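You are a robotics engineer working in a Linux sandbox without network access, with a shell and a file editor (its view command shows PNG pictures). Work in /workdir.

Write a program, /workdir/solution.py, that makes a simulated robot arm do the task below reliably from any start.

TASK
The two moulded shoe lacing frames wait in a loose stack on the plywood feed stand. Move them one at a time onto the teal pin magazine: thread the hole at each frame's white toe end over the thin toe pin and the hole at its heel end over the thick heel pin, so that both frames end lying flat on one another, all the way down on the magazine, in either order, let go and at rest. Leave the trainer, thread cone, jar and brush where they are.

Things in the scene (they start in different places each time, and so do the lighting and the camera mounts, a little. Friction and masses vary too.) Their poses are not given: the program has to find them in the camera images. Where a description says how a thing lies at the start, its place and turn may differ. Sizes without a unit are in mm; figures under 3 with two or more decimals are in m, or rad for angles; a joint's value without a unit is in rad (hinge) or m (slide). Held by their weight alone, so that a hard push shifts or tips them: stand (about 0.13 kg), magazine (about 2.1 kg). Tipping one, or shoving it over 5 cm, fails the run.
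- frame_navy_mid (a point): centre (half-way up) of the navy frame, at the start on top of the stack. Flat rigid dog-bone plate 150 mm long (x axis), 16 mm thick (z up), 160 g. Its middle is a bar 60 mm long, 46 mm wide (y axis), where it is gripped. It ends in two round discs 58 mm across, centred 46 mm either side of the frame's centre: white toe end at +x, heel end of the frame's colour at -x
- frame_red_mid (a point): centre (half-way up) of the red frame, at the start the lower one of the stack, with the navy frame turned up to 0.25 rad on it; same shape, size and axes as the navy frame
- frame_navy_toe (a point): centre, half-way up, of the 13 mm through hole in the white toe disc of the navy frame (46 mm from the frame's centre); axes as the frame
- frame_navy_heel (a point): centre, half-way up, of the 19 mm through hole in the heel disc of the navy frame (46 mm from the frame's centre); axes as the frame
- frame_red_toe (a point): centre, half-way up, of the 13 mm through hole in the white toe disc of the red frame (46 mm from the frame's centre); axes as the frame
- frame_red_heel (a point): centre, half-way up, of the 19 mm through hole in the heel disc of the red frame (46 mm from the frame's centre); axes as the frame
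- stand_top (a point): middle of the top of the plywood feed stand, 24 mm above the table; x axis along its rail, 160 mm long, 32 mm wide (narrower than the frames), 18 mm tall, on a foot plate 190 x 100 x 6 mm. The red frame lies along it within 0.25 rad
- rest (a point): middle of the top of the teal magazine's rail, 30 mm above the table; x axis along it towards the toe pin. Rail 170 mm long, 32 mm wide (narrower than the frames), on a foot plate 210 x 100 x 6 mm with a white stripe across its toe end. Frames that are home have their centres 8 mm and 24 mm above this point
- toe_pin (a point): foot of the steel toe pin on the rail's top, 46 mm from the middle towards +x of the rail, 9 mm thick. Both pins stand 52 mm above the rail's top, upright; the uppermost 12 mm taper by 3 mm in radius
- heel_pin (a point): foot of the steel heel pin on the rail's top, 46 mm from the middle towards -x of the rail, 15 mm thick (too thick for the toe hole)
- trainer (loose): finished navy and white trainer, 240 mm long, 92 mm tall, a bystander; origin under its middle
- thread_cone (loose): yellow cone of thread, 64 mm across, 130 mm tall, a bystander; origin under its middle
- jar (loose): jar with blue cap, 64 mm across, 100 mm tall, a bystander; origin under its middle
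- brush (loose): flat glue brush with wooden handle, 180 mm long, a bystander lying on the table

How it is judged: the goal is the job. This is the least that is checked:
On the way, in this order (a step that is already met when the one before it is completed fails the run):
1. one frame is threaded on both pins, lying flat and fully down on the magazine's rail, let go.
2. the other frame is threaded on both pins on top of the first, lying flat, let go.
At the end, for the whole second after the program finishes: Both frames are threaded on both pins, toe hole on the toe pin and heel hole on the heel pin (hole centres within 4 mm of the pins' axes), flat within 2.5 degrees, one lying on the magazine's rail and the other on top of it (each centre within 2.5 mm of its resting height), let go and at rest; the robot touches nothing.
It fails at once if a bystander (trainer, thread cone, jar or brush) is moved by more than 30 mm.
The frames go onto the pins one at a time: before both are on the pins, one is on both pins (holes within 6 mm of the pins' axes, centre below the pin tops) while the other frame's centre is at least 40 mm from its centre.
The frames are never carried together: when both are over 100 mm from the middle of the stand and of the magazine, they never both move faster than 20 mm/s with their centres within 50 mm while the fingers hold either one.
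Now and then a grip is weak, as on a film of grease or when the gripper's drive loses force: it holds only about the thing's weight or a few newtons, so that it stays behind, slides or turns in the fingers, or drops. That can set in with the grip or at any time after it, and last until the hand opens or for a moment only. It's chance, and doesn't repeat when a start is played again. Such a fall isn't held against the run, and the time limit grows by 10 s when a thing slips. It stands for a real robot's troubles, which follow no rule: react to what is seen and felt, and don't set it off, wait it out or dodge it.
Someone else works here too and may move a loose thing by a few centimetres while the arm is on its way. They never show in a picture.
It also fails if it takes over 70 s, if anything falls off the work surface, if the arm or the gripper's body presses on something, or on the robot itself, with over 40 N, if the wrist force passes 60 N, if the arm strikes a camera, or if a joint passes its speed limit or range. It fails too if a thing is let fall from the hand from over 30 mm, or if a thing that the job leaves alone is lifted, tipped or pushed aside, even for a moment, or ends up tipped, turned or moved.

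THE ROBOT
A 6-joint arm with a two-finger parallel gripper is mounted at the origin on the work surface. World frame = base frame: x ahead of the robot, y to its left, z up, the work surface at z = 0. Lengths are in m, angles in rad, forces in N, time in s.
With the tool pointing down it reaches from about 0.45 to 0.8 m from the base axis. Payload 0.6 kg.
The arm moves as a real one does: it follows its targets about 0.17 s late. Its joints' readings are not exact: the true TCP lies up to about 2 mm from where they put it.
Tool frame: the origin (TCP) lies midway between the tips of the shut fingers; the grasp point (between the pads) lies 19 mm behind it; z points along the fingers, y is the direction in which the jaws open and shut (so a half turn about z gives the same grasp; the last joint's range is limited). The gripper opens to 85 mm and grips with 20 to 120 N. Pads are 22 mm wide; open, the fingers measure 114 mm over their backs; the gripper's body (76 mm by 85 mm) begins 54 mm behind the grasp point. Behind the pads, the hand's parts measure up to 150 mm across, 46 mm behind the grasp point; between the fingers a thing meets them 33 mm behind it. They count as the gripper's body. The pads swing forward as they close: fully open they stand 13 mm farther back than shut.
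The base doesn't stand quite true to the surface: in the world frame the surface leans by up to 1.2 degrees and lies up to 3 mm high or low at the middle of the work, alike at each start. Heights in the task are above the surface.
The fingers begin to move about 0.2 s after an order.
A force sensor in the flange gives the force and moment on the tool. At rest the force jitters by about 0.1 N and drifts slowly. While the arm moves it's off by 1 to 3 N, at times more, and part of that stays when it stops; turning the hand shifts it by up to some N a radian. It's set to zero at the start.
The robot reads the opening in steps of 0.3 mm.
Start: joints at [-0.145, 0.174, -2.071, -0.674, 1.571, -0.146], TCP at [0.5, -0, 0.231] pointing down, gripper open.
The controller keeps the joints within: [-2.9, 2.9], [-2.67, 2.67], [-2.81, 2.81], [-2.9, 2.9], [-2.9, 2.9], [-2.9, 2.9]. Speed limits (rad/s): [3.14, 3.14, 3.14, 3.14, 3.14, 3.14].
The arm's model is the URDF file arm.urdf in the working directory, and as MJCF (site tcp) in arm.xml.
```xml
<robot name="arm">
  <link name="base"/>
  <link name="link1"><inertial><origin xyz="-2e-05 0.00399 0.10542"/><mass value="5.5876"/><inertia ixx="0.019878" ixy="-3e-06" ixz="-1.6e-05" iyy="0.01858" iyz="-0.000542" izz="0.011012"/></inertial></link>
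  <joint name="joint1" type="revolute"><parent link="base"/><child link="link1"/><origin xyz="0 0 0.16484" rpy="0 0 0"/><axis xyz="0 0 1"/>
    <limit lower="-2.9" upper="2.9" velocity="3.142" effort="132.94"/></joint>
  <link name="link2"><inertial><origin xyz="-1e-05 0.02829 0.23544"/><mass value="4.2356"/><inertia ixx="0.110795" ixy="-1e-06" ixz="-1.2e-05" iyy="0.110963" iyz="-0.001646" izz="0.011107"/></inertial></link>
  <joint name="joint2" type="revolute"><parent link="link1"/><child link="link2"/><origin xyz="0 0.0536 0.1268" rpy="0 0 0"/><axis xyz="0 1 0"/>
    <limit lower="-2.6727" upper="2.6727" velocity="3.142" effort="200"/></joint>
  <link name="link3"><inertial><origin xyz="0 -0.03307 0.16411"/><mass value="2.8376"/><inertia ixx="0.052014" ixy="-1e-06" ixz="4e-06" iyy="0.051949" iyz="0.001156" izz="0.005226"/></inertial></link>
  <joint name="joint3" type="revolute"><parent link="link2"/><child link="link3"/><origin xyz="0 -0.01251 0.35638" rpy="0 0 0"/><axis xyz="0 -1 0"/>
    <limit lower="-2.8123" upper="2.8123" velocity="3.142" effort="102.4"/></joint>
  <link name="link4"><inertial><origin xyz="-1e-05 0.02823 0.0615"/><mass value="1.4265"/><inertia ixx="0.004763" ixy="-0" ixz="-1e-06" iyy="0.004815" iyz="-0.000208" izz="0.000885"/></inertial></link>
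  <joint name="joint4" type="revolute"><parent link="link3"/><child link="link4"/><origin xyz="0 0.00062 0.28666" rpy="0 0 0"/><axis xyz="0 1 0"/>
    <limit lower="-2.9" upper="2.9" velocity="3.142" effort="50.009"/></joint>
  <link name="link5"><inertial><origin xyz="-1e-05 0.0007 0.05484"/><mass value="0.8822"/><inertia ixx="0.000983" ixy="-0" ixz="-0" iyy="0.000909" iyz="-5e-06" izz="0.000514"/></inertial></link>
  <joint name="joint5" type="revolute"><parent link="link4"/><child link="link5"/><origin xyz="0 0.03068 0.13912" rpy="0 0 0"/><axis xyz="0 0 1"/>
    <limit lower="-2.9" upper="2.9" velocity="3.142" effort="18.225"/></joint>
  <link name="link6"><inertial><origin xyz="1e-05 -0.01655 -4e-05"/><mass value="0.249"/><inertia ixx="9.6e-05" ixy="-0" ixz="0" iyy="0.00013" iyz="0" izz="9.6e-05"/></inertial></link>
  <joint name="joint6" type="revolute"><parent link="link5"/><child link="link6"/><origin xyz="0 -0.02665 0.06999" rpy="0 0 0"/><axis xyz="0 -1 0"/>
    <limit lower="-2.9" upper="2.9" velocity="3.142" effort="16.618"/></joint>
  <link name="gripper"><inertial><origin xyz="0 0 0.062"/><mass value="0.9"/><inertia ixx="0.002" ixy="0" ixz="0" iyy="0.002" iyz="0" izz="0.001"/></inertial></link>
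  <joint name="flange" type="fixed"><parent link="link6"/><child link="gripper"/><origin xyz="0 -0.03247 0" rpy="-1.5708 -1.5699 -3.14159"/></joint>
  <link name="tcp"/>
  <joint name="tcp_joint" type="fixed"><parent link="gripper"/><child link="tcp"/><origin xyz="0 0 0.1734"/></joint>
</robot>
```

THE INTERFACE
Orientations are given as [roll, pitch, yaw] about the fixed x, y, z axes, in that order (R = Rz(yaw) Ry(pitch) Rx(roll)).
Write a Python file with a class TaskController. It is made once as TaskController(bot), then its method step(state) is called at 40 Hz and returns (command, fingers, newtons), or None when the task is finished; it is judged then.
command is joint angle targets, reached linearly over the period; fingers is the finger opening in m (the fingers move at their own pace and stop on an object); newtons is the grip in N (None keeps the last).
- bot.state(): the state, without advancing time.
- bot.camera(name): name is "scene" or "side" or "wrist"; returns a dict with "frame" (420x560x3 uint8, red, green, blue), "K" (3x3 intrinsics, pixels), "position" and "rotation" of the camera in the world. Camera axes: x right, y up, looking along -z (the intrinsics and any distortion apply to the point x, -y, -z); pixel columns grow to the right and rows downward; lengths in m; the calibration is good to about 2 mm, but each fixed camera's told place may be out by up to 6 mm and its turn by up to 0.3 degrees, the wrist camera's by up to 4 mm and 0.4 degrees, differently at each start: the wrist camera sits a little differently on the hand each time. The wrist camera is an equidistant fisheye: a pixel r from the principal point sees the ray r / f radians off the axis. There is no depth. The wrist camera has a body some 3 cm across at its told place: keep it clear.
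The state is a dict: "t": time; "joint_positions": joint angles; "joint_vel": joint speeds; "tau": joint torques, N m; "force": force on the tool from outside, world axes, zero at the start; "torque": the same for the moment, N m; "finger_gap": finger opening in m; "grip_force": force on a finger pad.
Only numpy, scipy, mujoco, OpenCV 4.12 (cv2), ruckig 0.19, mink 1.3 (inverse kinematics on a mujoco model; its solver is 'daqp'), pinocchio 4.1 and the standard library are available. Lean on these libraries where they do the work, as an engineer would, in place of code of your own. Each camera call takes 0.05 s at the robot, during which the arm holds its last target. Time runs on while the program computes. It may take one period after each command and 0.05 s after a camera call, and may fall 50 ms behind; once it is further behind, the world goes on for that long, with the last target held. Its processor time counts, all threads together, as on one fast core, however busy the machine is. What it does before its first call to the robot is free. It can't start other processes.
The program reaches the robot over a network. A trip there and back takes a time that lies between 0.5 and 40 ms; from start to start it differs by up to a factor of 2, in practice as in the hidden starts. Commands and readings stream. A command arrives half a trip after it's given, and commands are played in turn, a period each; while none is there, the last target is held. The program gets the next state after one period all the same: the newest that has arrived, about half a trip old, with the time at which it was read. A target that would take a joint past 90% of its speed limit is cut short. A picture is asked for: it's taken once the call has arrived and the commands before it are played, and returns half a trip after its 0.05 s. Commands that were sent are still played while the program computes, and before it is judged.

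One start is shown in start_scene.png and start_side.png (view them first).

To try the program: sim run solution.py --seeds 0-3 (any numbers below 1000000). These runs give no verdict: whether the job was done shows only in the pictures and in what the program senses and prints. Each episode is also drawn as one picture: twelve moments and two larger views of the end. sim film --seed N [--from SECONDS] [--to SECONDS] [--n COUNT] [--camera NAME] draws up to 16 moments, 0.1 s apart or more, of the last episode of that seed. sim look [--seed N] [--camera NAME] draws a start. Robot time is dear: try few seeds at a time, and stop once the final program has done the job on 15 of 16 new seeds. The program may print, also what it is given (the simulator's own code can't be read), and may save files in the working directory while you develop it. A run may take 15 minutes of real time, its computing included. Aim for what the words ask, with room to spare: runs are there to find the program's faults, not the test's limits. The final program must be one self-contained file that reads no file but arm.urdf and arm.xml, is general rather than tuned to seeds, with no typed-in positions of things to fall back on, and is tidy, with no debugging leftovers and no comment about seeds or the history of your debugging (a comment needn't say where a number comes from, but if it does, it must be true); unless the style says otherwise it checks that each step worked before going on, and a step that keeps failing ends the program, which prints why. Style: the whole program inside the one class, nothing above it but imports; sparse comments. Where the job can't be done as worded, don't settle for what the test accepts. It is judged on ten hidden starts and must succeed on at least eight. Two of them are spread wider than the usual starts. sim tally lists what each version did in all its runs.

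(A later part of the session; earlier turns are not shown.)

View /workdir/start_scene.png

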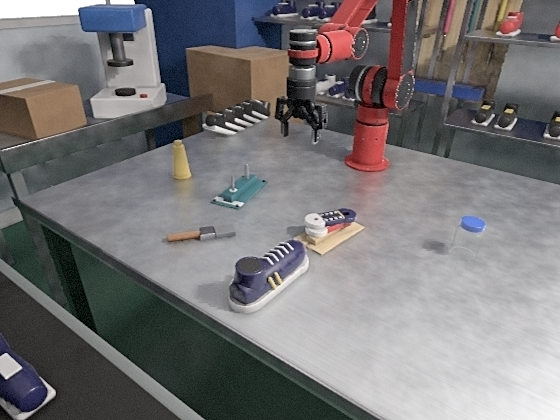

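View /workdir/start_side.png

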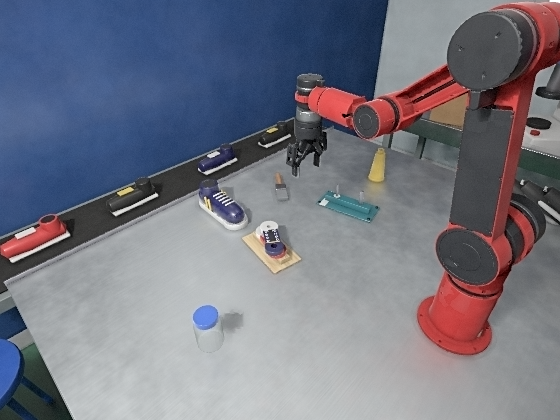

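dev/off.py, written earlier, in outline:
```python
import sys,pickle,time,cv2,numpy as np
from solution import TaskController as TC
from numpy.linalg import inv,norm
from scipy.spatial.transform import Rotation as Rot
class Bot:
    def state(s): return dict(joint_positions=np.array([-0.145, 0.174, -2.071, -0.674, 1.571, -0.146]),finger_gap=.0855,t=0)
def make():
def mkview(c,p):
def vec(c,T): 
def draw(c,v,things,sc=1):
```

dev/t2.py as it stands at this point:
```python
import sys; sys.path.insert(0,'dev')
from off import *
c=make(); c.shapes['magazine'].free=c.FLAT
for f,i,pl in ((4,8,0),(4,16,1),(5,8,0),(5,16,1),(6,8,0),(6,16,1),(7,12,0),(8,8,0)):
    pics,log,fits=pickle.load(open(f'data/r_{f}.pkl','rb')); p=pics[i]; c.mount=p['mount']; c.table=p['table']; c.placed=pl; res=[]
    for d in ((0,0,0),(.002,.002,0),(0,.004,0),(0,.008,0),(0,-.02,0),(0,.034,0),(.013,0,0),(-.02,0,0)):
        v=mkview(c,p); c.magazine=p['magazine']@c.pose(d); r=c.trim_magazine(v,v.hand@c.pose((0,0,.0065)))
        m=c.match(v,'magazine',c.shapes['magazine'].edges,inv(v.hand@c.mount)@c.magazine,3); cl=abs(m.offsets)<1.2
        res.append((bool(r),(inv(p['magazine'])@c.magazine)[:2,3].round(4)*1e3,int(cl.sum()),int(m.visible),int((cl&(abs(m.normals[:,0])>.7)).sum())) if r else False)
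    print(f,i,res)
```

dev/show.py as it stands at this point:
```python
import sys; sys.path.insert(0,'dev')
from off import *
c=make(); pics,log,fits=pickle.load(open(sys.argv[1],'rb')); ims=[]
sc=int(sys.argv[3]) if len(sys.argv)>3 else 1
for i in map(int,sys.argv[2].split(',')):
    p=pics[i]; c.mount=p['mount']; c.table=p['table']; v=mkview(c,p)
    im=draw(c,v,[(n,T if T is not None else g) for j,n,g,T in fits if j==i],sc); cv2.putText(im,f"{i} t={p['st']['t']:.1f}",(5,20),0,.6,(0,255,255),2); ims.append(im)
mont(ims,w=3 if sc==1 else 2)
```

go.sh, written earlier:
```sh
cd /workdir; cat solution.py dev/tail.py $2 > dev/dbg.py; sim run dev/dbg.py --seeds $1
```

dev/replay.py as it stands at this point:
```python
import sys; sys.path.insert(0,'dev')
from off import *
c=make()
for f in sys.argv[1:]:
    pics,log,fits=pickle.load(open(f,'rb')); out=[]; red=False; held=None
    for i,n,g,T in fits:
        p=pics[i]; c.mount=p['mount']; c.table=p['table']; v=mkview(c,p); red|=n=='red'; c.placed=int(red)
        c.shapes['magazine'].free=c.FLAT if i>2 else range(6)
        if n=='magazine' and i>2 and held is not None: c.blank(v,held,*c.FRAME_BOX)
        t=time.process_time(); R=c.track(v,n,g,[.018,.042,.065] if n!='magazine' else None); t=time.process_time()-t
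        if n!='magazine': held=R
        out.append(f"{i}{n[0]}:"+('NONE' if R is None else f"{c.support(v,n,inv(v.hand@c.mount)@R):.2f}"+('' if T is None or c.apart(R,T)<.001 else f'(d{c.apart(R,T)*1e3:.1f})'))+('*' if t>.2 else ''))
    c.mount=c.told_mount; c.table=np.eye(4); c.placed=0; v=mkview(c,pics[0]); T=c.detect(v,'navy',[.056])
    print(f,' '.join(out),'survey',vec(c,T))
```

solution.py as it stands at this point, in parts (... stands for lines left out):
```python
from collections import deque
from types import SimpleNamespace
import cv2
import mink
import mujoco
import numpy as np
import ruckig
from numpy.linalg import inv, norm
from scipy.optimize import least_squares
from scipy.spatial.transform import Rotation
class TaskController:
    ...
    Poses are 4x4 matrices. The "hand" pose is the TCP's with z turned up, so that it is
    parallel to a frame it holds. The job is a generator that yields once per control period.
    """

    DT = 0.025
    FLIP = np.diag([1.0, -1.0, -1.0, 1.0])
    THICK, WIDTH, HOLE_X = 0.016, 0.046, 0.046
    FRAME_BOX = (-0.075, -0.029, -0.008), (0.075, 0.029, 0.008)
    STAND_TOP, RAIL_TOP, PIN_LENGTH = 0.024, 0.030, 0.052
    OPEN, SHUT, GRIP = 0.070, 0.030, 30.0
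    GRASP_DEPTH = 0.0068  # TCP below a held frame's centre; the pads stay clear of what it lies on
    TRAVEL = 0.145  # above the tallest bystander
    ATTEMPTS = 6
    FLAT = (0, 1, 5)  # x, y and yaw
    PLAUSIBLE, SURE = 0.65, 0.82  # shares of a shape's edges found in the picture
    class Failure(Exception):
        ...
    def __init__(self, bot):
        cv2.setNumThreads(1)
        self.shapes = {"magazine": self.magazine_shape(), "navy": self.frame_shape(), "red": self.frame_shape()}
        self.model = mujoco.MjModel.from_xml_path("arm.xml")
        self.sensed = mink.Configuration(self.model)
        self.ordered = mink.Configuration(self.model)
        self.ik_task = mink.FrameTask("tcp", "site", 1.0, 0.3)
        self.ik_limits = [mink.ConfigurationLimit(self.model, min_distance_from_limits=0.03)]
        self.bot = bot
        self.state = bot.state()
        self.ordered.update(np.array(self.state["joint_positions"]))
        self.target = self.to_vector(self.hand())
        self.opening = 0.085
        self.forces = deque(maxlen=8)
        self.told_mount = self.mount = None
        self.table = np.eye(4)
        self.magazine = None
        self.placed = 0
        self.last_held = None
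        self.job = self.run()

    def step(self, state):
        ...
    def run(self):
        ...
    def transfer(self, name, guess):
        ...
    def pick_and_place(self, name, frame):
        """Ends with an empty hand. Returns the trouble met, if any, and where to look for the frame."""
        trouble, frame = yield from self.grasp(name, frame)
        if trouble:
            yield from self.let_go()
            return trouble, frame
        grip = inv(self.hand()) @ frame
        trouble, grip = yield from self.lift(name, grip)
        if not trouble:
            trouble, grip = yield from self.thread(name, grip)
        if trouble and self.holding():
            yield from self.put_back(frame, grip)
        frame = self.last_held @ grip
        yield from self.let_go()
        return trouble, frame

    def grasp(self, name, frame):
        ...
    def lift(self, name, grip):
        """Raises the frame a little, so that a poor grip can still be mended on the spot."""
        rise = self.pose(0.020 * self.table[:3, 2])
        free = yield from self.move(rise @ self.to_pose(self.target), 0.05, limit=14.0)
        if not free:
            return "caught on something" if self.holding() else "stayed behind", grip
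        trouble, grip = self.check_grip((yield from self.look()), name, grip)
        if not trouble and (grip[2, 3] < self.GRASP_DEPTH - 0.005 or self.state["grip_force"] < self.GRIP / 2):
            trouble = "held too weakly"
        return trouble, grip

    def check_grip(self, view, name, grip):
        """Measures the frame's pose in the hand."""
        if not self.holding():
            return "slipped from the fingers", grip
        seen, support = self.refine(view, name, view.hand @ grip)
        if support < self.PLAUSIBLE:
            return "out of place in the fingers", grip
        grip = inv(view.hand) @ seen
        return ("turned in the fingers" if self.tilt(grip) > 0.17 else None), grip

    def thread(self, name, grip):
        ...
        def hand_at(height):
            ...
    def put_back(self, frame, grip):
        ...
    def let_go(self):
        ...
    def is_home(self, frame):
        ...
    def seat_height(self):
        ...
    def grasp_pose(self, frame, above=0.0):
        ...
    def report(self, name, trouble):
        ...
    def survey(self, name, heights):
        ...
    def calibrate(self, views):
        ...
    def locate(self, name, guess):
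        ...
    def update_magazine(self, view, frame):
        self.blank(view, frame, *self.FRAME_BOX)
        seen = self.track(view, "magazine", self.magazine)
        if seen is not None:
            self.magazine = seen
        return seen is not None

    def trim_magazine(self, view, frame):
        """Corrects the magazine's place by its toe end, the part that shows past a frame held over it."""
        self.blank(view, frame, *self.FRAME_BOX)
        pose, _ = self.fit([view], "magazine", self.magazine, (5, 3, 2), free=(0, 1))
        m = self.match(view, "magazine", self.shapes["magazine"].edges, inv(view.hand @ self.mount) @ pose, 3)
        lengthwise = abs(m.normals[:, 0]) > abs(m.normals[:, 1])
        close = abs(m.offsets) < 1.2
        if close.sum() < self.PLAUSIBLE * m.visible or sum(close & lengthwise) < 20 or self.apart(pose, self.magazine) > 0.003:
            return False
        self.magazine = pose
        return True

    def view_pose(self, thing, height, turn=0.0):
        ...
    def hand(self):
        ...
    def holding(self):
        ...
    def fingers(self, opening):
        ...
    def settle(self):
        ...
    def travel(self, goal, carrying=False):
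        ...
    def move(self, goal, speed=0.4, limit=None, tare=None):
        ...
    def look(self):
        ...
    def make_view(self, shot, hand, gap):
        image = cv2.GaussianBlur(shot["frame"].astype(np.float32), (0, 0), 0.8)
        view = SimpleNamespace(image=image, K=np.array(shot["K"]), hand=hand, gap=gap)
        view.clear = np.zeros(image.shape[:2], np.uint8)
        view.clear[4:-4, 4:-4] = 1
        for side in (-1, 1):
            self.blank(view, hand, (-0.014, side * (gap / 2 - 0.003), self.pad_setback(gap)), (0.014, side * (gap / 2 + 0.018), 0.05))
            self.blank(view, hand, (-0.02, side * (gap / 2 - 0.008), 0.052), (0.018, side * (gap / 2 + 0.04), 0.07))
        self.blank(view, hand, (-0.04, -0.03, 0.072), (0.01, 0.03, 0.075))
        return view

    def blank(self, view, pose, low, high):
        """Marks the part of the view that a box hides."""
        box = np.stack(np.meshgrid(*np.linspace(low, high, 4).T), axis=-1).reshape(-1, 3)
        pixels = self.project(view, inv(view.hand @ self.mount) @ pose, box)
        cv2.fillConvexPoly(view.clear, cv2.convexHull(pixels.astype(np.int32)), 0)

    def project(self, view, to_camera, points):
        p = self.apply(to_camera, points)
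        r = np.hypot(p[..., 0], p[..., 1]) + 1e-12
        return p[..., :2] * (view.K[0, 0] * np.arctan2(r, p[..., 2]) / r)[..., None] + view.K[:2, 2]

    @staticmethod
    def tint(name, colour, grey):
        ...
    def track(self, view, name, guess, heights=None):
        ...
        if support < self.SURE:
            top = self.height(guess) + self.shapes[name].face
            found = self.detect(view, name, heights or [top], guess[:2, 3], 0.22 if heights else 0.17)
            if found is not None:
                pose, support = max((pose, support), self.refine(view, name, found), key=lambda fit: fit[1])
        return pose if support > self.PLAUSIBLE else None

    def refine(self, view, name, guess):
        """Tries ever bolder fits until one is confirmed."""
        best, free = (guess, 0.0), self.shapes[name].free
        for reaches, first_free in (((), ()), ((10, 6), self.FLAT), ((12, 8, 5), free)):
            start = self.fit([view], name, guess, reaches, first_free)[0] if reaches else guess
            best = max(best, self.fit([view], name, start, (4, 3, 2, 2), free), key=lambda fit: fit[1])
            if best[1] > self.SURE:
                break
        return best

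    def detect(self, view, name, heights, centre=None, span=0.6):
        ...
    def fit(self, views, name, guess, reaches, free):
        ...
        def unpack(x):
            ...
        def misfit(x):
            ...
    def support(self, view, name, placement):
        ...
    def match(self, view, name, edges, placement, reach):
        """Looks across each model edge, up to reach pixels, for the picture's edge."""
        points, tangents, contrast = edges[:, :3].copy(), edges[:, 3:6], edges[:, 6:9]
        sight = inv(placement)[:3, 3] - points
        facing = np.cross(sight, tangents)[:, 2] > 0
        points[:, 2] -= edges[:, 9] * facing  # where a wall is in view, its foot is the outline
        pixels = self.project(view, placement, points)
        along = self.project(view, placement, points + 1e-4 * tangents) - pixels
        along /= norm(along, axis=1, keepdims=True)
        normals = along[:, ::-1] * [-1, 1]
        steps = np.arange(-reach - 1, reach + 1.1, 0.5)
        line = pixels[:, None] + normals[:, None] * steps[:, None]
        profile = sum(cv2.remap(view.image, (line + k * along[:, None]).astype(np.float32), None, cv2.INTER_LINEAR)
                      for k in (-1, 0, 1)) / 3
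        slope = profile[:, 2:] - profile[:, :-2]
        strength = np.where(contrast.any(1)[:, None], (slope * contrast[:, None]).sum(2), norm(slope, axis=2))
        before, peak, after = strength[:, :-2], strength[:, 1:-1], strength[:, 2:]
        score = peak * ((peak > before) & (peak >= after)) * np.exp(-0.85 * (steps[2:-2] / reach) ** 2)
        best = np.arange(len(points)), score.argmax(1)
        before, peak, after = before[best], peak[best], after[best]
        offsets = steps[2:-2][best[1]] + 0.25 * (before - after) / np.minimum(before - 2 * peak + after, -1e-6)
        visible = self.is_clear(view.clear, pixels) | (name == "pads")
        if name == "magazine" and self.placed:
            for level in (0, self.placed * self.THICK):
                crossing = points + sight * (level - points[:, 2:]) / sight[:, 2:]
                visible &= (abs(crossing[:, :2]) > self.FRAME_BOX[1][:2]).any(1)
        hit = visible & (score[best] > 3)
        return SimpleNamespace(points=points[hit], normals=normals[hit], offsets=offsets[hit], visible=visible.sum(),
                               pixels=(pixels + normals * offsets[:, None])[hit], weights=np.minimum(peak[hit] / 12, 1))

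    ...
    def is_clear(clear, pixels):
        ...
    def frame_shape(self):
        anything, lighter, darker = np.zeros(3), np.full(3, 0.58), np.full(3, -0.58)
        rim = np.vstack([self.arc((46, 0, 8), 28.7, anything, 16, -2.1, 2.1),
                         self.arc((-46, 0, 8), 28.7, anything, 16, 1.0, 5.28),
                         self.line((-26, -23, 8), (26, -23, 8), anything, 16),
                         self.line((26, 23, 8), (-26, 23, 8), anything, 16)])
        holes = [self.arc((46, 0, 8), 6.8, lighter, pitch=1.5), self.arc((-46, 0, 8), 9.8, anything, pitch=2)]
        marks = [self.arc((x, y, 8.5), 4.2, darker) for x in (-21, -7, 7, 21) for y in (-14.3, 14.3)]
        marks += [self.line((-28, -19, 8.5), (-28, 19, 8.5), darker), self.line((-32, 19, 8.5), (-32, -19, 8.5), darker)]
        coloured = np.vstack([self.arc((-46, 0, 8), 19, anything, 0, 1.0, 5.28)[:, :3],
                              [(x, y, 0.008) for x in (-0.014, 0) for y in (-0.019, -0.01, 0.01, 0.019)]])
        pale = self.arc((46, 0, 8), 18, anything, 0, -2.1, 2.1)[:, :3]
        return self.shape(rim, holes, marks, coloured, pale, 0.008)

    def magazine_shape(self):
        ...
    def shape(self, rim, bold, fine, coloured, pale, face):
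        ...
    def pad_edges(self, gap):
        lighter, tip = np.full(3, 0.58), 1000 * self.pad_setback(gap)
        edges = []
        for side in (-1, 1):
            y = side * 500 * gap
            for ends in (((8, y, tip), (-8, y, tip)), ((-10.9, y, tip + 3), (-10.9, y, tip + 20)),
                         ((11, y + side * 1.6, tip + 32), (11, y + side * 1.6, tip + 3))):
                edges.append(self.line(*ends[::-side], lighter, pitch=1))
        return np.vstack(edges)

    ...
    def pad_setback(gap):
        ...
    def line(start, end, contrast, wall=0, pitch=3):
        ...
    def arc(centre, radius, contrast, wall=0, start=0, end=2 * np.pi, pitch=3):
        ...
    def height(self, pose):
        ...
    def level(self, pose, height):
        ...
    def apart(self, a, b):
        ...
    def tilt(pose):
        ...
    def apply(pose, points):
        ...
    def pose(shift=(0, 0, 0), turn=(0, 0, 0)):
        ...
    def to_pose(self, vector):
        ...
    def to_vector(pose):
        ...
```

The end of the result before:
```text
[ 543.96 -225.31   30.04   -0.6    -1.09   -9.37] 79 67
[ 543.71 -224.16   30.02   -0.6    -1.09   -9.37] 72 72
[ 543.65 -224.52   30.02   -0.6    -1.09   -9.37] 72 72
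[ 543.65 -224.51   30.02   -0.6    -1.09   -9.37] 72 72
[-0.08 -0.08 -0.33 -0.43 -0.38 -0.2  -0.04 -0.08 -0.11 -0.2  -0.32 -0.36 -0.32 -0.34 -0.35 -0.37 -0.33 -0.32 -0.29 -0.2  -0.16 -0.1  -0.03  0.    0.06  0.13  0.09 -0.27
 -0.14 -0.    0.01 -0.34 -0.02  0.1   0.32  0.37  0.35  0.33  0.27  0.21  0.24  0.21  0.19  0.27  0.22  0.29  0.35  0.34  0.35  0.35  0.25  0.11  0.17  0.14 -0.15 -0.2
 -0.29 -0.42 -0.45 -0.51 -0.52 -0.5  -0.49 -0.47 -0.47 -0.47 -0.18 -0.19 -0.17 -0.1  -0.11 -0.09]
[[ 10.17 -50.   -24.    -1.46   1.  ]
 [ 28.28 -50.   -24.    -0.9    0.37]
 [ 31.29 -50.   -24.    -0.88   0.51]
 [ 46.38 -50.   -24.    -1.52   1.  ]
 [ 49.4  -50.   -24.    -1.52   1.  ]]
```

```bash
cd /workdir; python - <<'E'
s=open('solution.py').read()
def rep(a,b,n=1):
    global s
    assert s.count(a)==n,a
    s=s.replace(a,b)
def between(a,b,new):
    global s
    i=s.index(a); j=s.index(b,i); s=s[:i]+new+s[j:]
between("        for side in (-1, 1):\n            self.blank","    def project(self",'''        boxes = [((-0.04, -0.03, 0.072), (0.01, 0.03, 0.075))]
        for side in (-1, 1):
            for inner, outer, x, low, high in ((-0.003, 0.018, 0.014, self.pad_setback(gap), 0.05),
                                               (-0.008, 0.04, 0.018, 0.052, 0.07)):
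                boxes.append(((-x, side * (gap / 2 + inner), low), (x, side * (gap / 2 + outer), high)))
        for corners in boxes:
            self.blank(view, hand, np.stack(np.meshgrid(*np.linspace(*corners, 4).T), axis=-1).reshape(-1, 3))
        return view

    def blank(self, view, pose, points):
        """Marks the part of the view that a convex body hides."""
        pixels = self.project(view, inv(view.hand @ self.mount) @ pose, points)
        cv2.fillConvexPoly(view.clear, cv2.convexHull(np.rint(pixels).astype(np.int32)), 0)

''')
rep("self.blank(view, frame, *self.FRAME_BOX)","self.blank(view, frame, self.frame_hull)",2)
rep("    FRAME_BOX = (-0.075, -0.029, -0.008), (0.075, 0.029, 0.008)\n","")
rep("self.FRAME_BOX[1][:2]","(0.075, 0.029)")
rep("sum(close & lengthwise) < 20","sum(close & lengthwise) < 10")
rep('''        self.model = mujoco''','''        self.frame_hull = np.vstack([self.arc((x, 0, z), 30, (0, 0, 0))[:, :3] for x in (-46, 46) for z in (-8, 8)])
        self.model = mujoco''')
open('solution.py','w').write(s)
E
sed -i 's/\*c.FRAME_BOX/c.frame_hull/' dev/replay.py
cat > dev/t2.py <<'E'
import sys,glob; sys.path.insert(0,'dev')
from off import *
c=make(); c.shapes['magazine'].free=c.FLAT
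for f in sys.argv[1:]:
  pics,log,fits=pickle.load(open(f,'rb'))
  for i,n,g,T in fits:
    p=pics[i]
    if n=='magazine' or p['st']['finger_gap']>.05 or T is None or norm((inv(p['magazine'])@T)[:2,3])>.01: continue
    c.mount=p['mount']; c.table=p['table']; c.placed=int(n=='red'); res=[]
    for d in ((0,0,0),(.001,.001,0),(0,.008,0),(0,-.012,0),(0,-.02,0),(0,.034,0),(0,-.032,0),(.013,0,0),(-.013,0,0),(-.024,0,0)):
        v=mkview(c,p); c.magazine=p['magazine']@c.pose(d); r=c.trim_magazine(v,T)
        m=c.match(v,'magazine',c.shapes['magazine'].edges,inv(v.hand@c.mount)@c.magazine,3); cl=abs(m.offsets)<1.2
        res.append(((inv(p['magazine'])@c.magazine)[:2,3].round(4)*1e3,int(cl.sum()),int(m.visible),int((cl&(abs(m.normals[:,0])>.7)).sum())) if r else 0)
    print(f,i,res)
E
python dev/t2.py data/r_[4-7].pkl data/r_9.pkl data/r_1?.pkl
```

```text
data/r_4.pkl 8 [(array([-0.3,  0.7]), 124, 124, 59), (array([-0.3,  0.7]), 124, 124, 59), 0, 0, 0, 0, 0, 0, 0, 0]
data/r_4.pkl 16 [(array([-0.3,  0.9]), 112, 112, 49), (array([-0.3,  0.9]), 112, 112, 49), 0, 0, 0, 0, 0, 0, 0, 0]
data/r_5.pkl 8 [(array([-0.2,  0.7]), 117, 117, 54), (array([-0.2,  0.7]), 117, 117, 54), 0, 0, 0, 0, 0, 0, 0, 0]
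data/r_5.pkl 16 [(array([-0.3,  1. ]), 101, 101, 39), (array([-0.3,  1. ]), 101, 101, 39), 0, 0, 0, 0, 0, 0, 0, 0]
data/r_6.pkl 8 [(array([0.1, 0.8]), 121, 122, 57), (array([0.1, 0.8]), 121, 122, 57), 0, 0, 0, 0, 0, 0, 0, 0]
data/r_6.pkl 16 [(array([0.1, 1. ]), 112, 112, 49), (array([0.1, 1. ]), 111, 111, 48), 0, 0, 0, 0, 0, 0, 0, 0]
data/r_7.pkl 12 [(array([ 0.3, -0.6]), 111, 111, 49), (array([ 0.3, -0.6]), 111, 111, 49), 0, 0, 0, 0, 0, 0, 0, 0]
data/r_9.pkl 8 [(array([-0.3,  1. ]), 100, 111, 47), (array([-0.3,  1. ]), 100, 111, 47), 0, 0, 0, 0, 0, 0, 0, 0]
data/r_9.pkl 16 [(array([-0.3,  1.3]), 92, 96, 34), (array([-0.3,  1.3]), 92, 96, 34), 0, 0, 0, 0, 0, 0, 0, 0]
data/r_10.pkl 8 [(array([-0.6,  0.1]), 84, 92, 28), (array([-0.6,  0.1]), 84, 92, 28), 0, 0, 0, 0, 0, 0, 0, 0]
data/r_10.pkl 16 [(array([-0.9,  1.3]), 83, 86, 23), (array([-0.9,  1.3]), 83, 86, 23), 0, 0, 0, 0, 0, 0, 0, 0]
data/r_11.pkl 8 [(array([-0.6, -1.1]), 111, 111, 50), (array([-0.6, -1.1]), 111, 111, 50), 0, 0, 0, 0, 0, 0, 0, 0]
data/r_11.pkl 16 [(array([-0.5, -1.3]), 114, 114, 53), (array([-0.5, -1.3]), 114, 114, 53), 0, 0, 0, 0, 0, 0, 0, 0]
data/r_12.pkl 12 [(array([-0.4,  0.8]), 93, 93, 31), (array([-0.4,  0.8]), 93, 93, 31), 0, 0, 0, 0, 0, 0, 0, 0]
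data/r_12.pkl 14 [(array([-0.4,  0.7]), 96, 96, 33), (array([-0.4,  0.8]), 96, 96, 33), 0, 0, 0, 0, 0, 0, 0, 0]
data/r_12.pkl 22 [(array([-0.5,  1. ]), 95, 95, 34), (array([-0.5,  1. ]), 95, 95, 34), 0, 0, 0, 0, 0, 0, 0, 0]
data/r_12.pkl 24 [(array([-0.4,  1. ]), 93, 93, 31), (array([-0.4,  1. ]), 93, 93, 31), 0, 0, 0, 0, 0, 0, 0, 0]
data/r_13.pkl 8 [(array([ 0.1, -1. ]), 117, 117, 54), (array([ 0.1, -1. ]), 116, 117, 53), 0, 0, 0, 0, 0, 0, 0, 0]
data/r_13.pkl 16 [(array([ 0., -1.]), 113, 113, 52), (array([ 0., -1.]), 113, 113, 52), 0, 0, 0, 0, 0, 0, 0, 0]
```

```bash
cd /workdir; cat > dev/inject.tpl <<'E'

Dbg = TaskController
class TaskController(Dbg):
    PLAN = __PLAN__
    def __init__(s,bot):
        super().__init__(bot); s.fired=set(); s.until=-1
    def step(s,st):
        r=super().step(st)
        if r is None: return r
        if s.holding() and s.placed not in s.fired and s.placed<len(s.PLAN):
            kind,val=s.PLAN[s.placed]; h=s.to_pose(s.target); rel=inv(s.magazine)@h
            if (kind=='z' and s.height(h)>val) or (kind=='y' and abs(rel[1,3])<val) or (kind=='down' and abs(rel[1,3])<.01 and rel[2,3]<val):
                s.fired.add(s.placed); s.until=st['t']+.2; print(f"{st['t']:.1f} s INJECT",kind,val)
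        if st['t']<s.until: return r[0],0.056,r[2]
        return r
E
sed "s/__PLAN__/[('y',.25),('z',.11)]/" dev/inject.tpl > dev/inj.py; sh dev/go.sh 10 dev/inj.py
```

```text
seed 10: ran (62.85 s, 7.51 s of it while the program computed)
  peaks (forces smoothed over 0.04 s; joint_speed as a share of its limit): {'wrist_N': 6.63, 'joint_speed': 0.6}
  printed:
    4.7 #1 magazine [547.5, -153.7, 29.0, -0.8, -0.5, 19.7] hand [22.1, -1.4, -141.6, -0.7, -0.4, -34.5] 0.99 0.01
    6.4 #2 magazine [548.9, -150.1, 28.6, -1.4, -0.5, 19.7] hand [25.1, 4.2, -116.7, -1.4, -0.5, 34.3] 0.99 0.01
       cal [550.7, -152.7, 29.5, -1.3, -0.5, 20.0] [0.7, -2.7, -1.6, -0.1, 0.3, -0.2]
    8.6 #3 navy [619.3, 245.6, 41.4, -1.0, -0.3, -27.6] hand [30.6, -2.6, -96.8, -0.5, 1.1, 0.1] 0.99 0.04
    9.9 #4 navy [619.6, 245.5, 42.6, -1.1, -1.1, -27.7] hand [0.3, -0.3, -22.6, -0.1, -0.8, -0.1] 0.89 0.02
    11.1 #5 navy [620.1, 245.4, 43.4, -0.1, -1.3, -27.7] hand [0.7, 0.3, 7.1, 1.0, -0.2, -0.0] 0.89 0.02
    12.4 #6 grip [0.4, -0.0, 7.1, 0.2, 0.2, 0.2] None 0.84 32
    13.7 s INJECT y 0.25
    15.0 #7 grip [0.4, -0.0, 7.1, 0.2, 0.2, 0.2] slipped from the fingers 0.24 0
    16.3 #8 navy [511.7, 17.7, 3.0, -2.3, -0.2, 11.5] hand [39.2, 19.4, -137.6, -1.1, 0.6, -4.4] 0.94 0.57
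    16.3 s, navy frame: slipped from the fingers
    18.2 #9 navy [512.6, 17.3, 4.7, -1.3, -0.2, 11.3] hand [0.6, -0.5, -22.2, 1.0, 0.0, -0.1] 0.95 0.02
    19.4 #10 navy [512.8, 17.3, 4.9, -1.0, -0.1, 11.3] hand [0.3, -0.0, 6.5, 0.3, 0.1, -0.0] 0.96 0.02
    20.7 #11 grip [0.1, 0.1, 6.5, 0.2, -0.3, -0.0] None 0.87 34
    22.6 #12 grip [-0.0, 0.2, 6.3, 0.7, -0.1, -0.1] None 0.84 33
    22.6 #12 magazine [551.9, -153.2, 29.5, -1.3, -0.5, 20.1] hand [15.8, -141.3, -114.9, -0.0, -0.0, 0.1] 0.94 0.02
       mag [551.9, -153.2, 29.5, -1.3, -0.5, 20.1] [-15.4, 141.5, 121.2, 0.8, -0.1, -0.2]
    23.9 #13 grip [0.2, 0.1, 6.6, -0.1, -0.5, 0.2] None 0.86 33
       trim [551.0, -153.0, 29.5, -1.3, -0.5, 20.1] True
    29.9 #14 navy [551.7, -153.4, 36.8, -3.0, -0.5, 20.1] hand [24.5, 0.1, -107.4, -1.7, -0.0, -0.1] 0.93 0.02
    30.1 #15 magazine [550.7, -152.7, 29.5, -1.3, -0.5, 20.0] hand [23.4, 1.6, -115.0, -0.0, -0.0, -0.1] 1.0 0.01
       mag [550.7, -152.7, 29.5, -1.3, -0.5, 20.0] [0.8, -1.2, 7.3, -1.7, 0.0, 0.1]
    32.2 #16 red [615.6, 243.9, 25.4, -1.5, 0.2, -17.5] hand [22.2, -2.4, -112.8, -0.7, 1.4, 10.2] 0.99 0.6
    34.1 #17 red [616.2, 243.7, 26.9, -1.7, -0.9, -17.6] hand [0.5, -0.2, -22.4, -0.2, -1.1, -0.1] 0.84 0.02
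    35.3 #18 red [616.6, 243.6, 27.1, -2.2, -0.7, -17.7] hand [0.5, 0.1, 6.6, -0.5, 0.1, -0.1] 0.85 0.02
    36.6 #19 grip [0.3, 0.1, 6.6, -0.5, -0.1, -0.1] None 0.82 33
    37.1 s INJECT z 0.11
    39.4 #20 grip [0.3, 0.1, 6.6, -0.5, -0.1, -0.1] slipped from the fingers 0.16 0
    41.7 #21 red [646.9, 338.8, -0.4, -0.2, -0.0, -18.9] hand [25.8, 101.5, -137.0, 0.5, 1.2, -1.4] 0.81 1.46
    44.4 #22 red [647.7, 337.6, -0.0, 0.1, -0.4, -19.2] hand [25.8, -0.3, -137.1, 0.8, 0.9, -0.3] 0.82 0.01
    44.4 s, red frame: slipped from the fingers
    45.8 #23 red [648.3, 337.6, 0.8, 0.0, -1.4, -19.2] hand [0.5, -0.0, -23.0, -0.1, -1.0, -0.0] 0.74 0.97
    48.0 #24 red [648.7, 337.5, 1.5, -0.7, -0.9, -19.5] hand [0.7, 0.3, 7.1, -0.7, 0.4, -0.2] 0.81 0.95
    50.3 #25 grip [0.0, 0.1, 9.0, -0.7, 3.1, -0.2] None 0.77 33
    53.3 #26 grip [0.4, -0.2, 7.2, -1.8, 1.1, 0.3] None 0.73 33
    53.3 #26 magazine [551.9, -153.4, 29.5, -1.3, -0.5, 20.2] hand [15.4, -141.1, -115.7, 0.0, 0.1, 0.2] 0.99 0.01
       mag [551.9, -153.4, 29.5, -1.3, -0.5, 20.2] [-14.7, 141.0, 122.8, -1.9, 1.1, 0.1]
    54.7 #27 grip [0.5, -0.6, 7.6, -4.6, 0.6, 0.7] None 0.76 33
       trim [551.1, -152.9, 29.5, -1.3, -0.5, 20.2] True
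    59.8 #28 red [550.2, -151.5, 52.7, -0.8, 0.0, 19.6] hand [24.1, 1.9, -91.3, 0.5, 0.6, -0.5] 0.8 1.55
    61.5 #29 magazine [550.7, -152.6, 29.5, -1.3, -0.5, 20.0] hand [23.9, 1.4, -115.1, -0.0, 0.0, -0.1] 1.0 0.02
       mag [550.7, -152.6, 29.5, -1.3, -0.5, 20.0] [0.1, 0.7, 23.2, 0.5, 0.6, -0.4]
    Both frames are home.
    data/r_14.pkl
seed 10 drawn, picture: /workdir/pics/film_15_10.png
1 run
```

```bash
cd /workdir; python dev/show.py data/r_14.pkl 21,22,24,25,27,28 2; sim film --seed 10 --from 36.8 --to 38.4 --n 16 --camera side
```

View /workdir/m1.png

```text
picture: /workdir/pics/part_0_10.png
```

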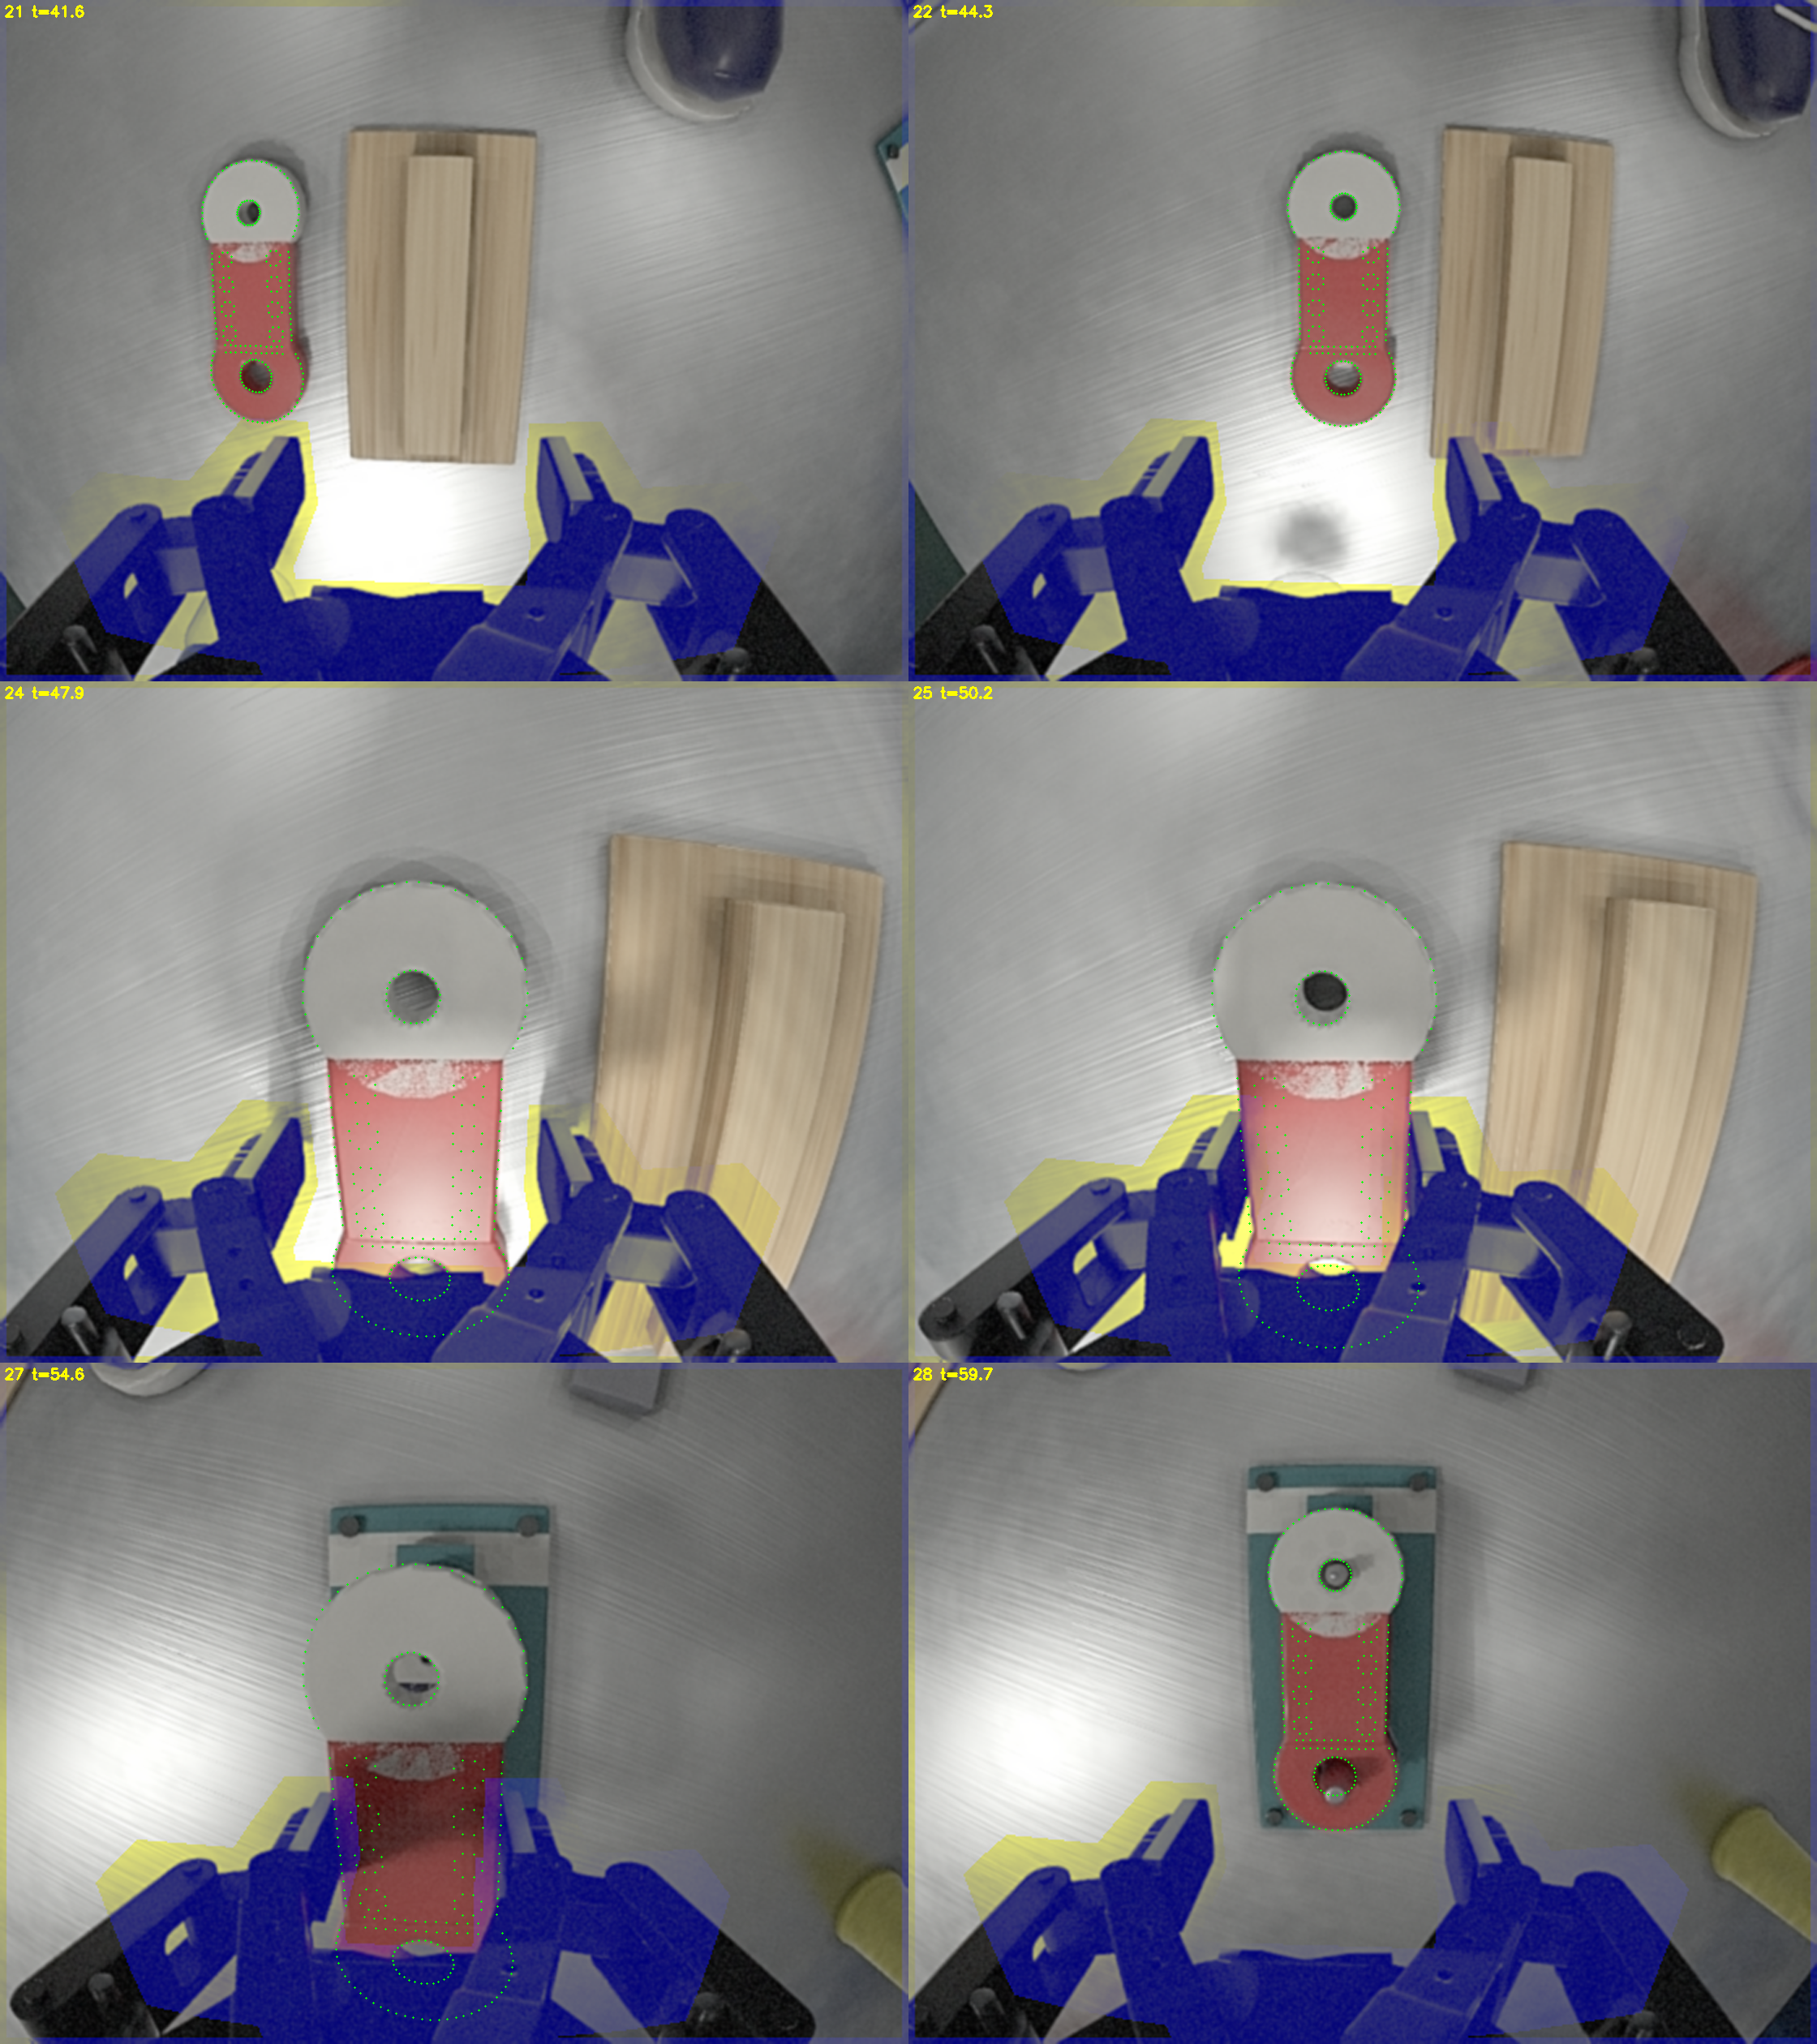

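```bash
cd /workdir; python - <<'E'
s=open('solution.py').read()
def rep(a,b,n=1):
    global s
    assert s.count(a)==n,a
    s=s.replace(a,b)
def between(a,b,new):
    global s
    i=s.index(a); j=s.index(b,i); s=s[:i]+new+s[j:]
rep("        grip = inv(self.hand()) @ frame\n        trouble, grip = yield from self.lift(name, grip)\n",
    "        grip = self.pose((inv(self.hand()) @ frame)[:3, 3] * [1, 0, 1])\n        trouble, grip = yield from self.lift(name, grip)\n")
between('''        """Raises the frame a little''',"        trouble, grip = self.check_grip((yield",'''        """Raises and levels the frame just clear of things, so that a poor grip can be mended on the spot."""
        hand = self.to_pose(self.target)
        height = self.height(hand) + 0.020 + 0.075 * np.sin(self.tilt(inv(self.table) @ hand))
        if norm(hand[:2, 3] - self.magazine[:2, 3]) < 0.1:
            height = max(height, self.RAIL_TOP + self.PIN_LENGTH + 0.010)
        if not (yield from self.move(self.level(hand, height), 0.05, limit=14.0)):
            return ("caught on something" if self.holding() else "stayed behind"), grip
''')
rep("self.refine(view, name, view.hand @ grip)","self.refine(view, name, view.hand @ grip, free=(0, 1, 2, 4, 5))")
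rep("def refine(self, view, name, guess):","def refine(self, view, name, guess, free=None):")
rep("(guess, 0.0), self.shapes[name].free","(guess, 0.0), free or self.shapes[name].free")
rep('''        holes = [self.arc((46, 0, 8), 6.8, lighter, pitch=1.5), self.arc((-46, 0, 8), 9.8, anything, pitch=2)]
''','''        holes = [self.arc((46, 0, 8), 6.8, lighter, pitch=1.5), self.arc((-46, 0, 8), 9.8, anything, pitch=2)]
        toe_line = [self.line((30, -21, 8), (30, 21, 8), lighter)]
''')
rep("self.shape(rim, holes, marks","self.shape(rim, holes + toe_line, marks")
open('solution.py','w').write(s)
E
cat > dev/t4.py <<'E'
import sys,glob; sys.path.insert(0,'dev')
from off import *
c=make(); rng=np.random.default_rng(0); good=[];bad=[]; off=[]
for f in ['data/r_%d.pkl'%i for i in (4,5,6,9,10,11,12,13,14)]:
  pics,log,fits=pickle.load(open(f,'rb'))
  for i,n,g,T in fits:
    p=pics[i]
    if n=='magazine' or T is None or p['st']['finger_gap']<.04: continue
    c.mount=p['mount']; c.table=p['table']; v=mkview(c,p)
    T,s=c.refine(v,n,T); good.append((s,f[5:9],i))
    m=c.match(v,n,c.shapes[n].edges,inv(v.hand@c.mount)@T,3); k=abs(m.points[:,0]-.03)<1e-6; off.append(np.median(m.offsets[k]))
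    for _ in range(3):
        R,s=c.refine(v,n,T@c.pose(rng.normal(size=3)*[.012,.008,.005],rng.normal(size=3)*[.1,.1,.15]))
        if c.apart(R,T)>.003 or c.tilt(inv(R)@T)>.1: bad.append((round(float(s),2),f[5:9],i,vec(c,inv(T)@R).round().tolist()))
print(len(good),[(round(float(s),2),f,i) for s,f,i in sorted(good)[:16]]); print(len(bad)); [print(b) for b in sorted(bad)[::-1][:14]]; print(np.percentile(off,[10,50,90]))
E
OMP_NUM_THREADS=1 python dev/t4.py
```

```text
142 [(0.72, 'r_14', 27), (0.72, 'r_14', 26), (0.74, 'r_14', 23), (0.78, 'r_14', 25), (0.8, 'r_14', 28), (0.81, 'r_10', 7), (0.81, 'r_6.', 15), (0.81, 'r_14', 22), (0.82, 'r_9.', 15), (0.82, 'r_14', 21), (0.82, 'r_14', 19), (0.83, 'r_12', 21), (0.83, 'r_14', 24), (0.83, 'r_14', 12), (0.84, 'r_5.', 7), (0.84, 'r_14', 17)]
367
(0.92, 'r_5.', 3, [0.0, 1.0, 0.0, 7.0, 0.0, -0.0])
(0.75, 'r_14', 17, [-0.0, -1.0, 1.0, -3.0, 1.0, 1.0])
(0.7, 'r_14', 23, [-0.0, -0.0, 2.0, -5.0, 2.0, 0.0])
(0.69, 'r_12', 19, [-1.0, 0.0, -2.0, 1.0, 1.0, -0.0])
(0.63, 'r_6.', 15, [-0.0, -1.0, 6.0, -6.0, 8.0, 1.0])
(0.63, 'r_11', 16, [0.0, -3.0, -4.0, -2.0, -3.0, 3.0])
(0.6, 'r_9.', 5, [0.0, -4.0, -0.0, -5.0, 1.0, 5.0])
(0.6, 'r_6.', 4, [-0.0, 0.0, 5.0, -1.0, 8.0, -0.0])
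(0.6, 'r_13', 7, [0.0, 3.0, -4.0, -1.0, -2.0, -3.0])
(0.6, 'r_11', 6, [1.0, -7.0, 0.0, -4.0, 1.0, 9.0])
(0.59, 'r_6.', 16, [-0.0, 2.0, 3.0, -6.0, 3.0, -4.0])
(0.59, 'r_12', 21, [1.0, -7.0, 1.0, -0.0, 2.0, 9.0])
(0.59, 'r_11', 14, [0.0, 7.0, 1.0, -3.0, 2.0, -9.0])
(0.58, 'r_9.', 4, [-0.0, -4.0, -1.0, -5.0, 1.0, 4.0])
[-0.43 -0.05  0.17]
```

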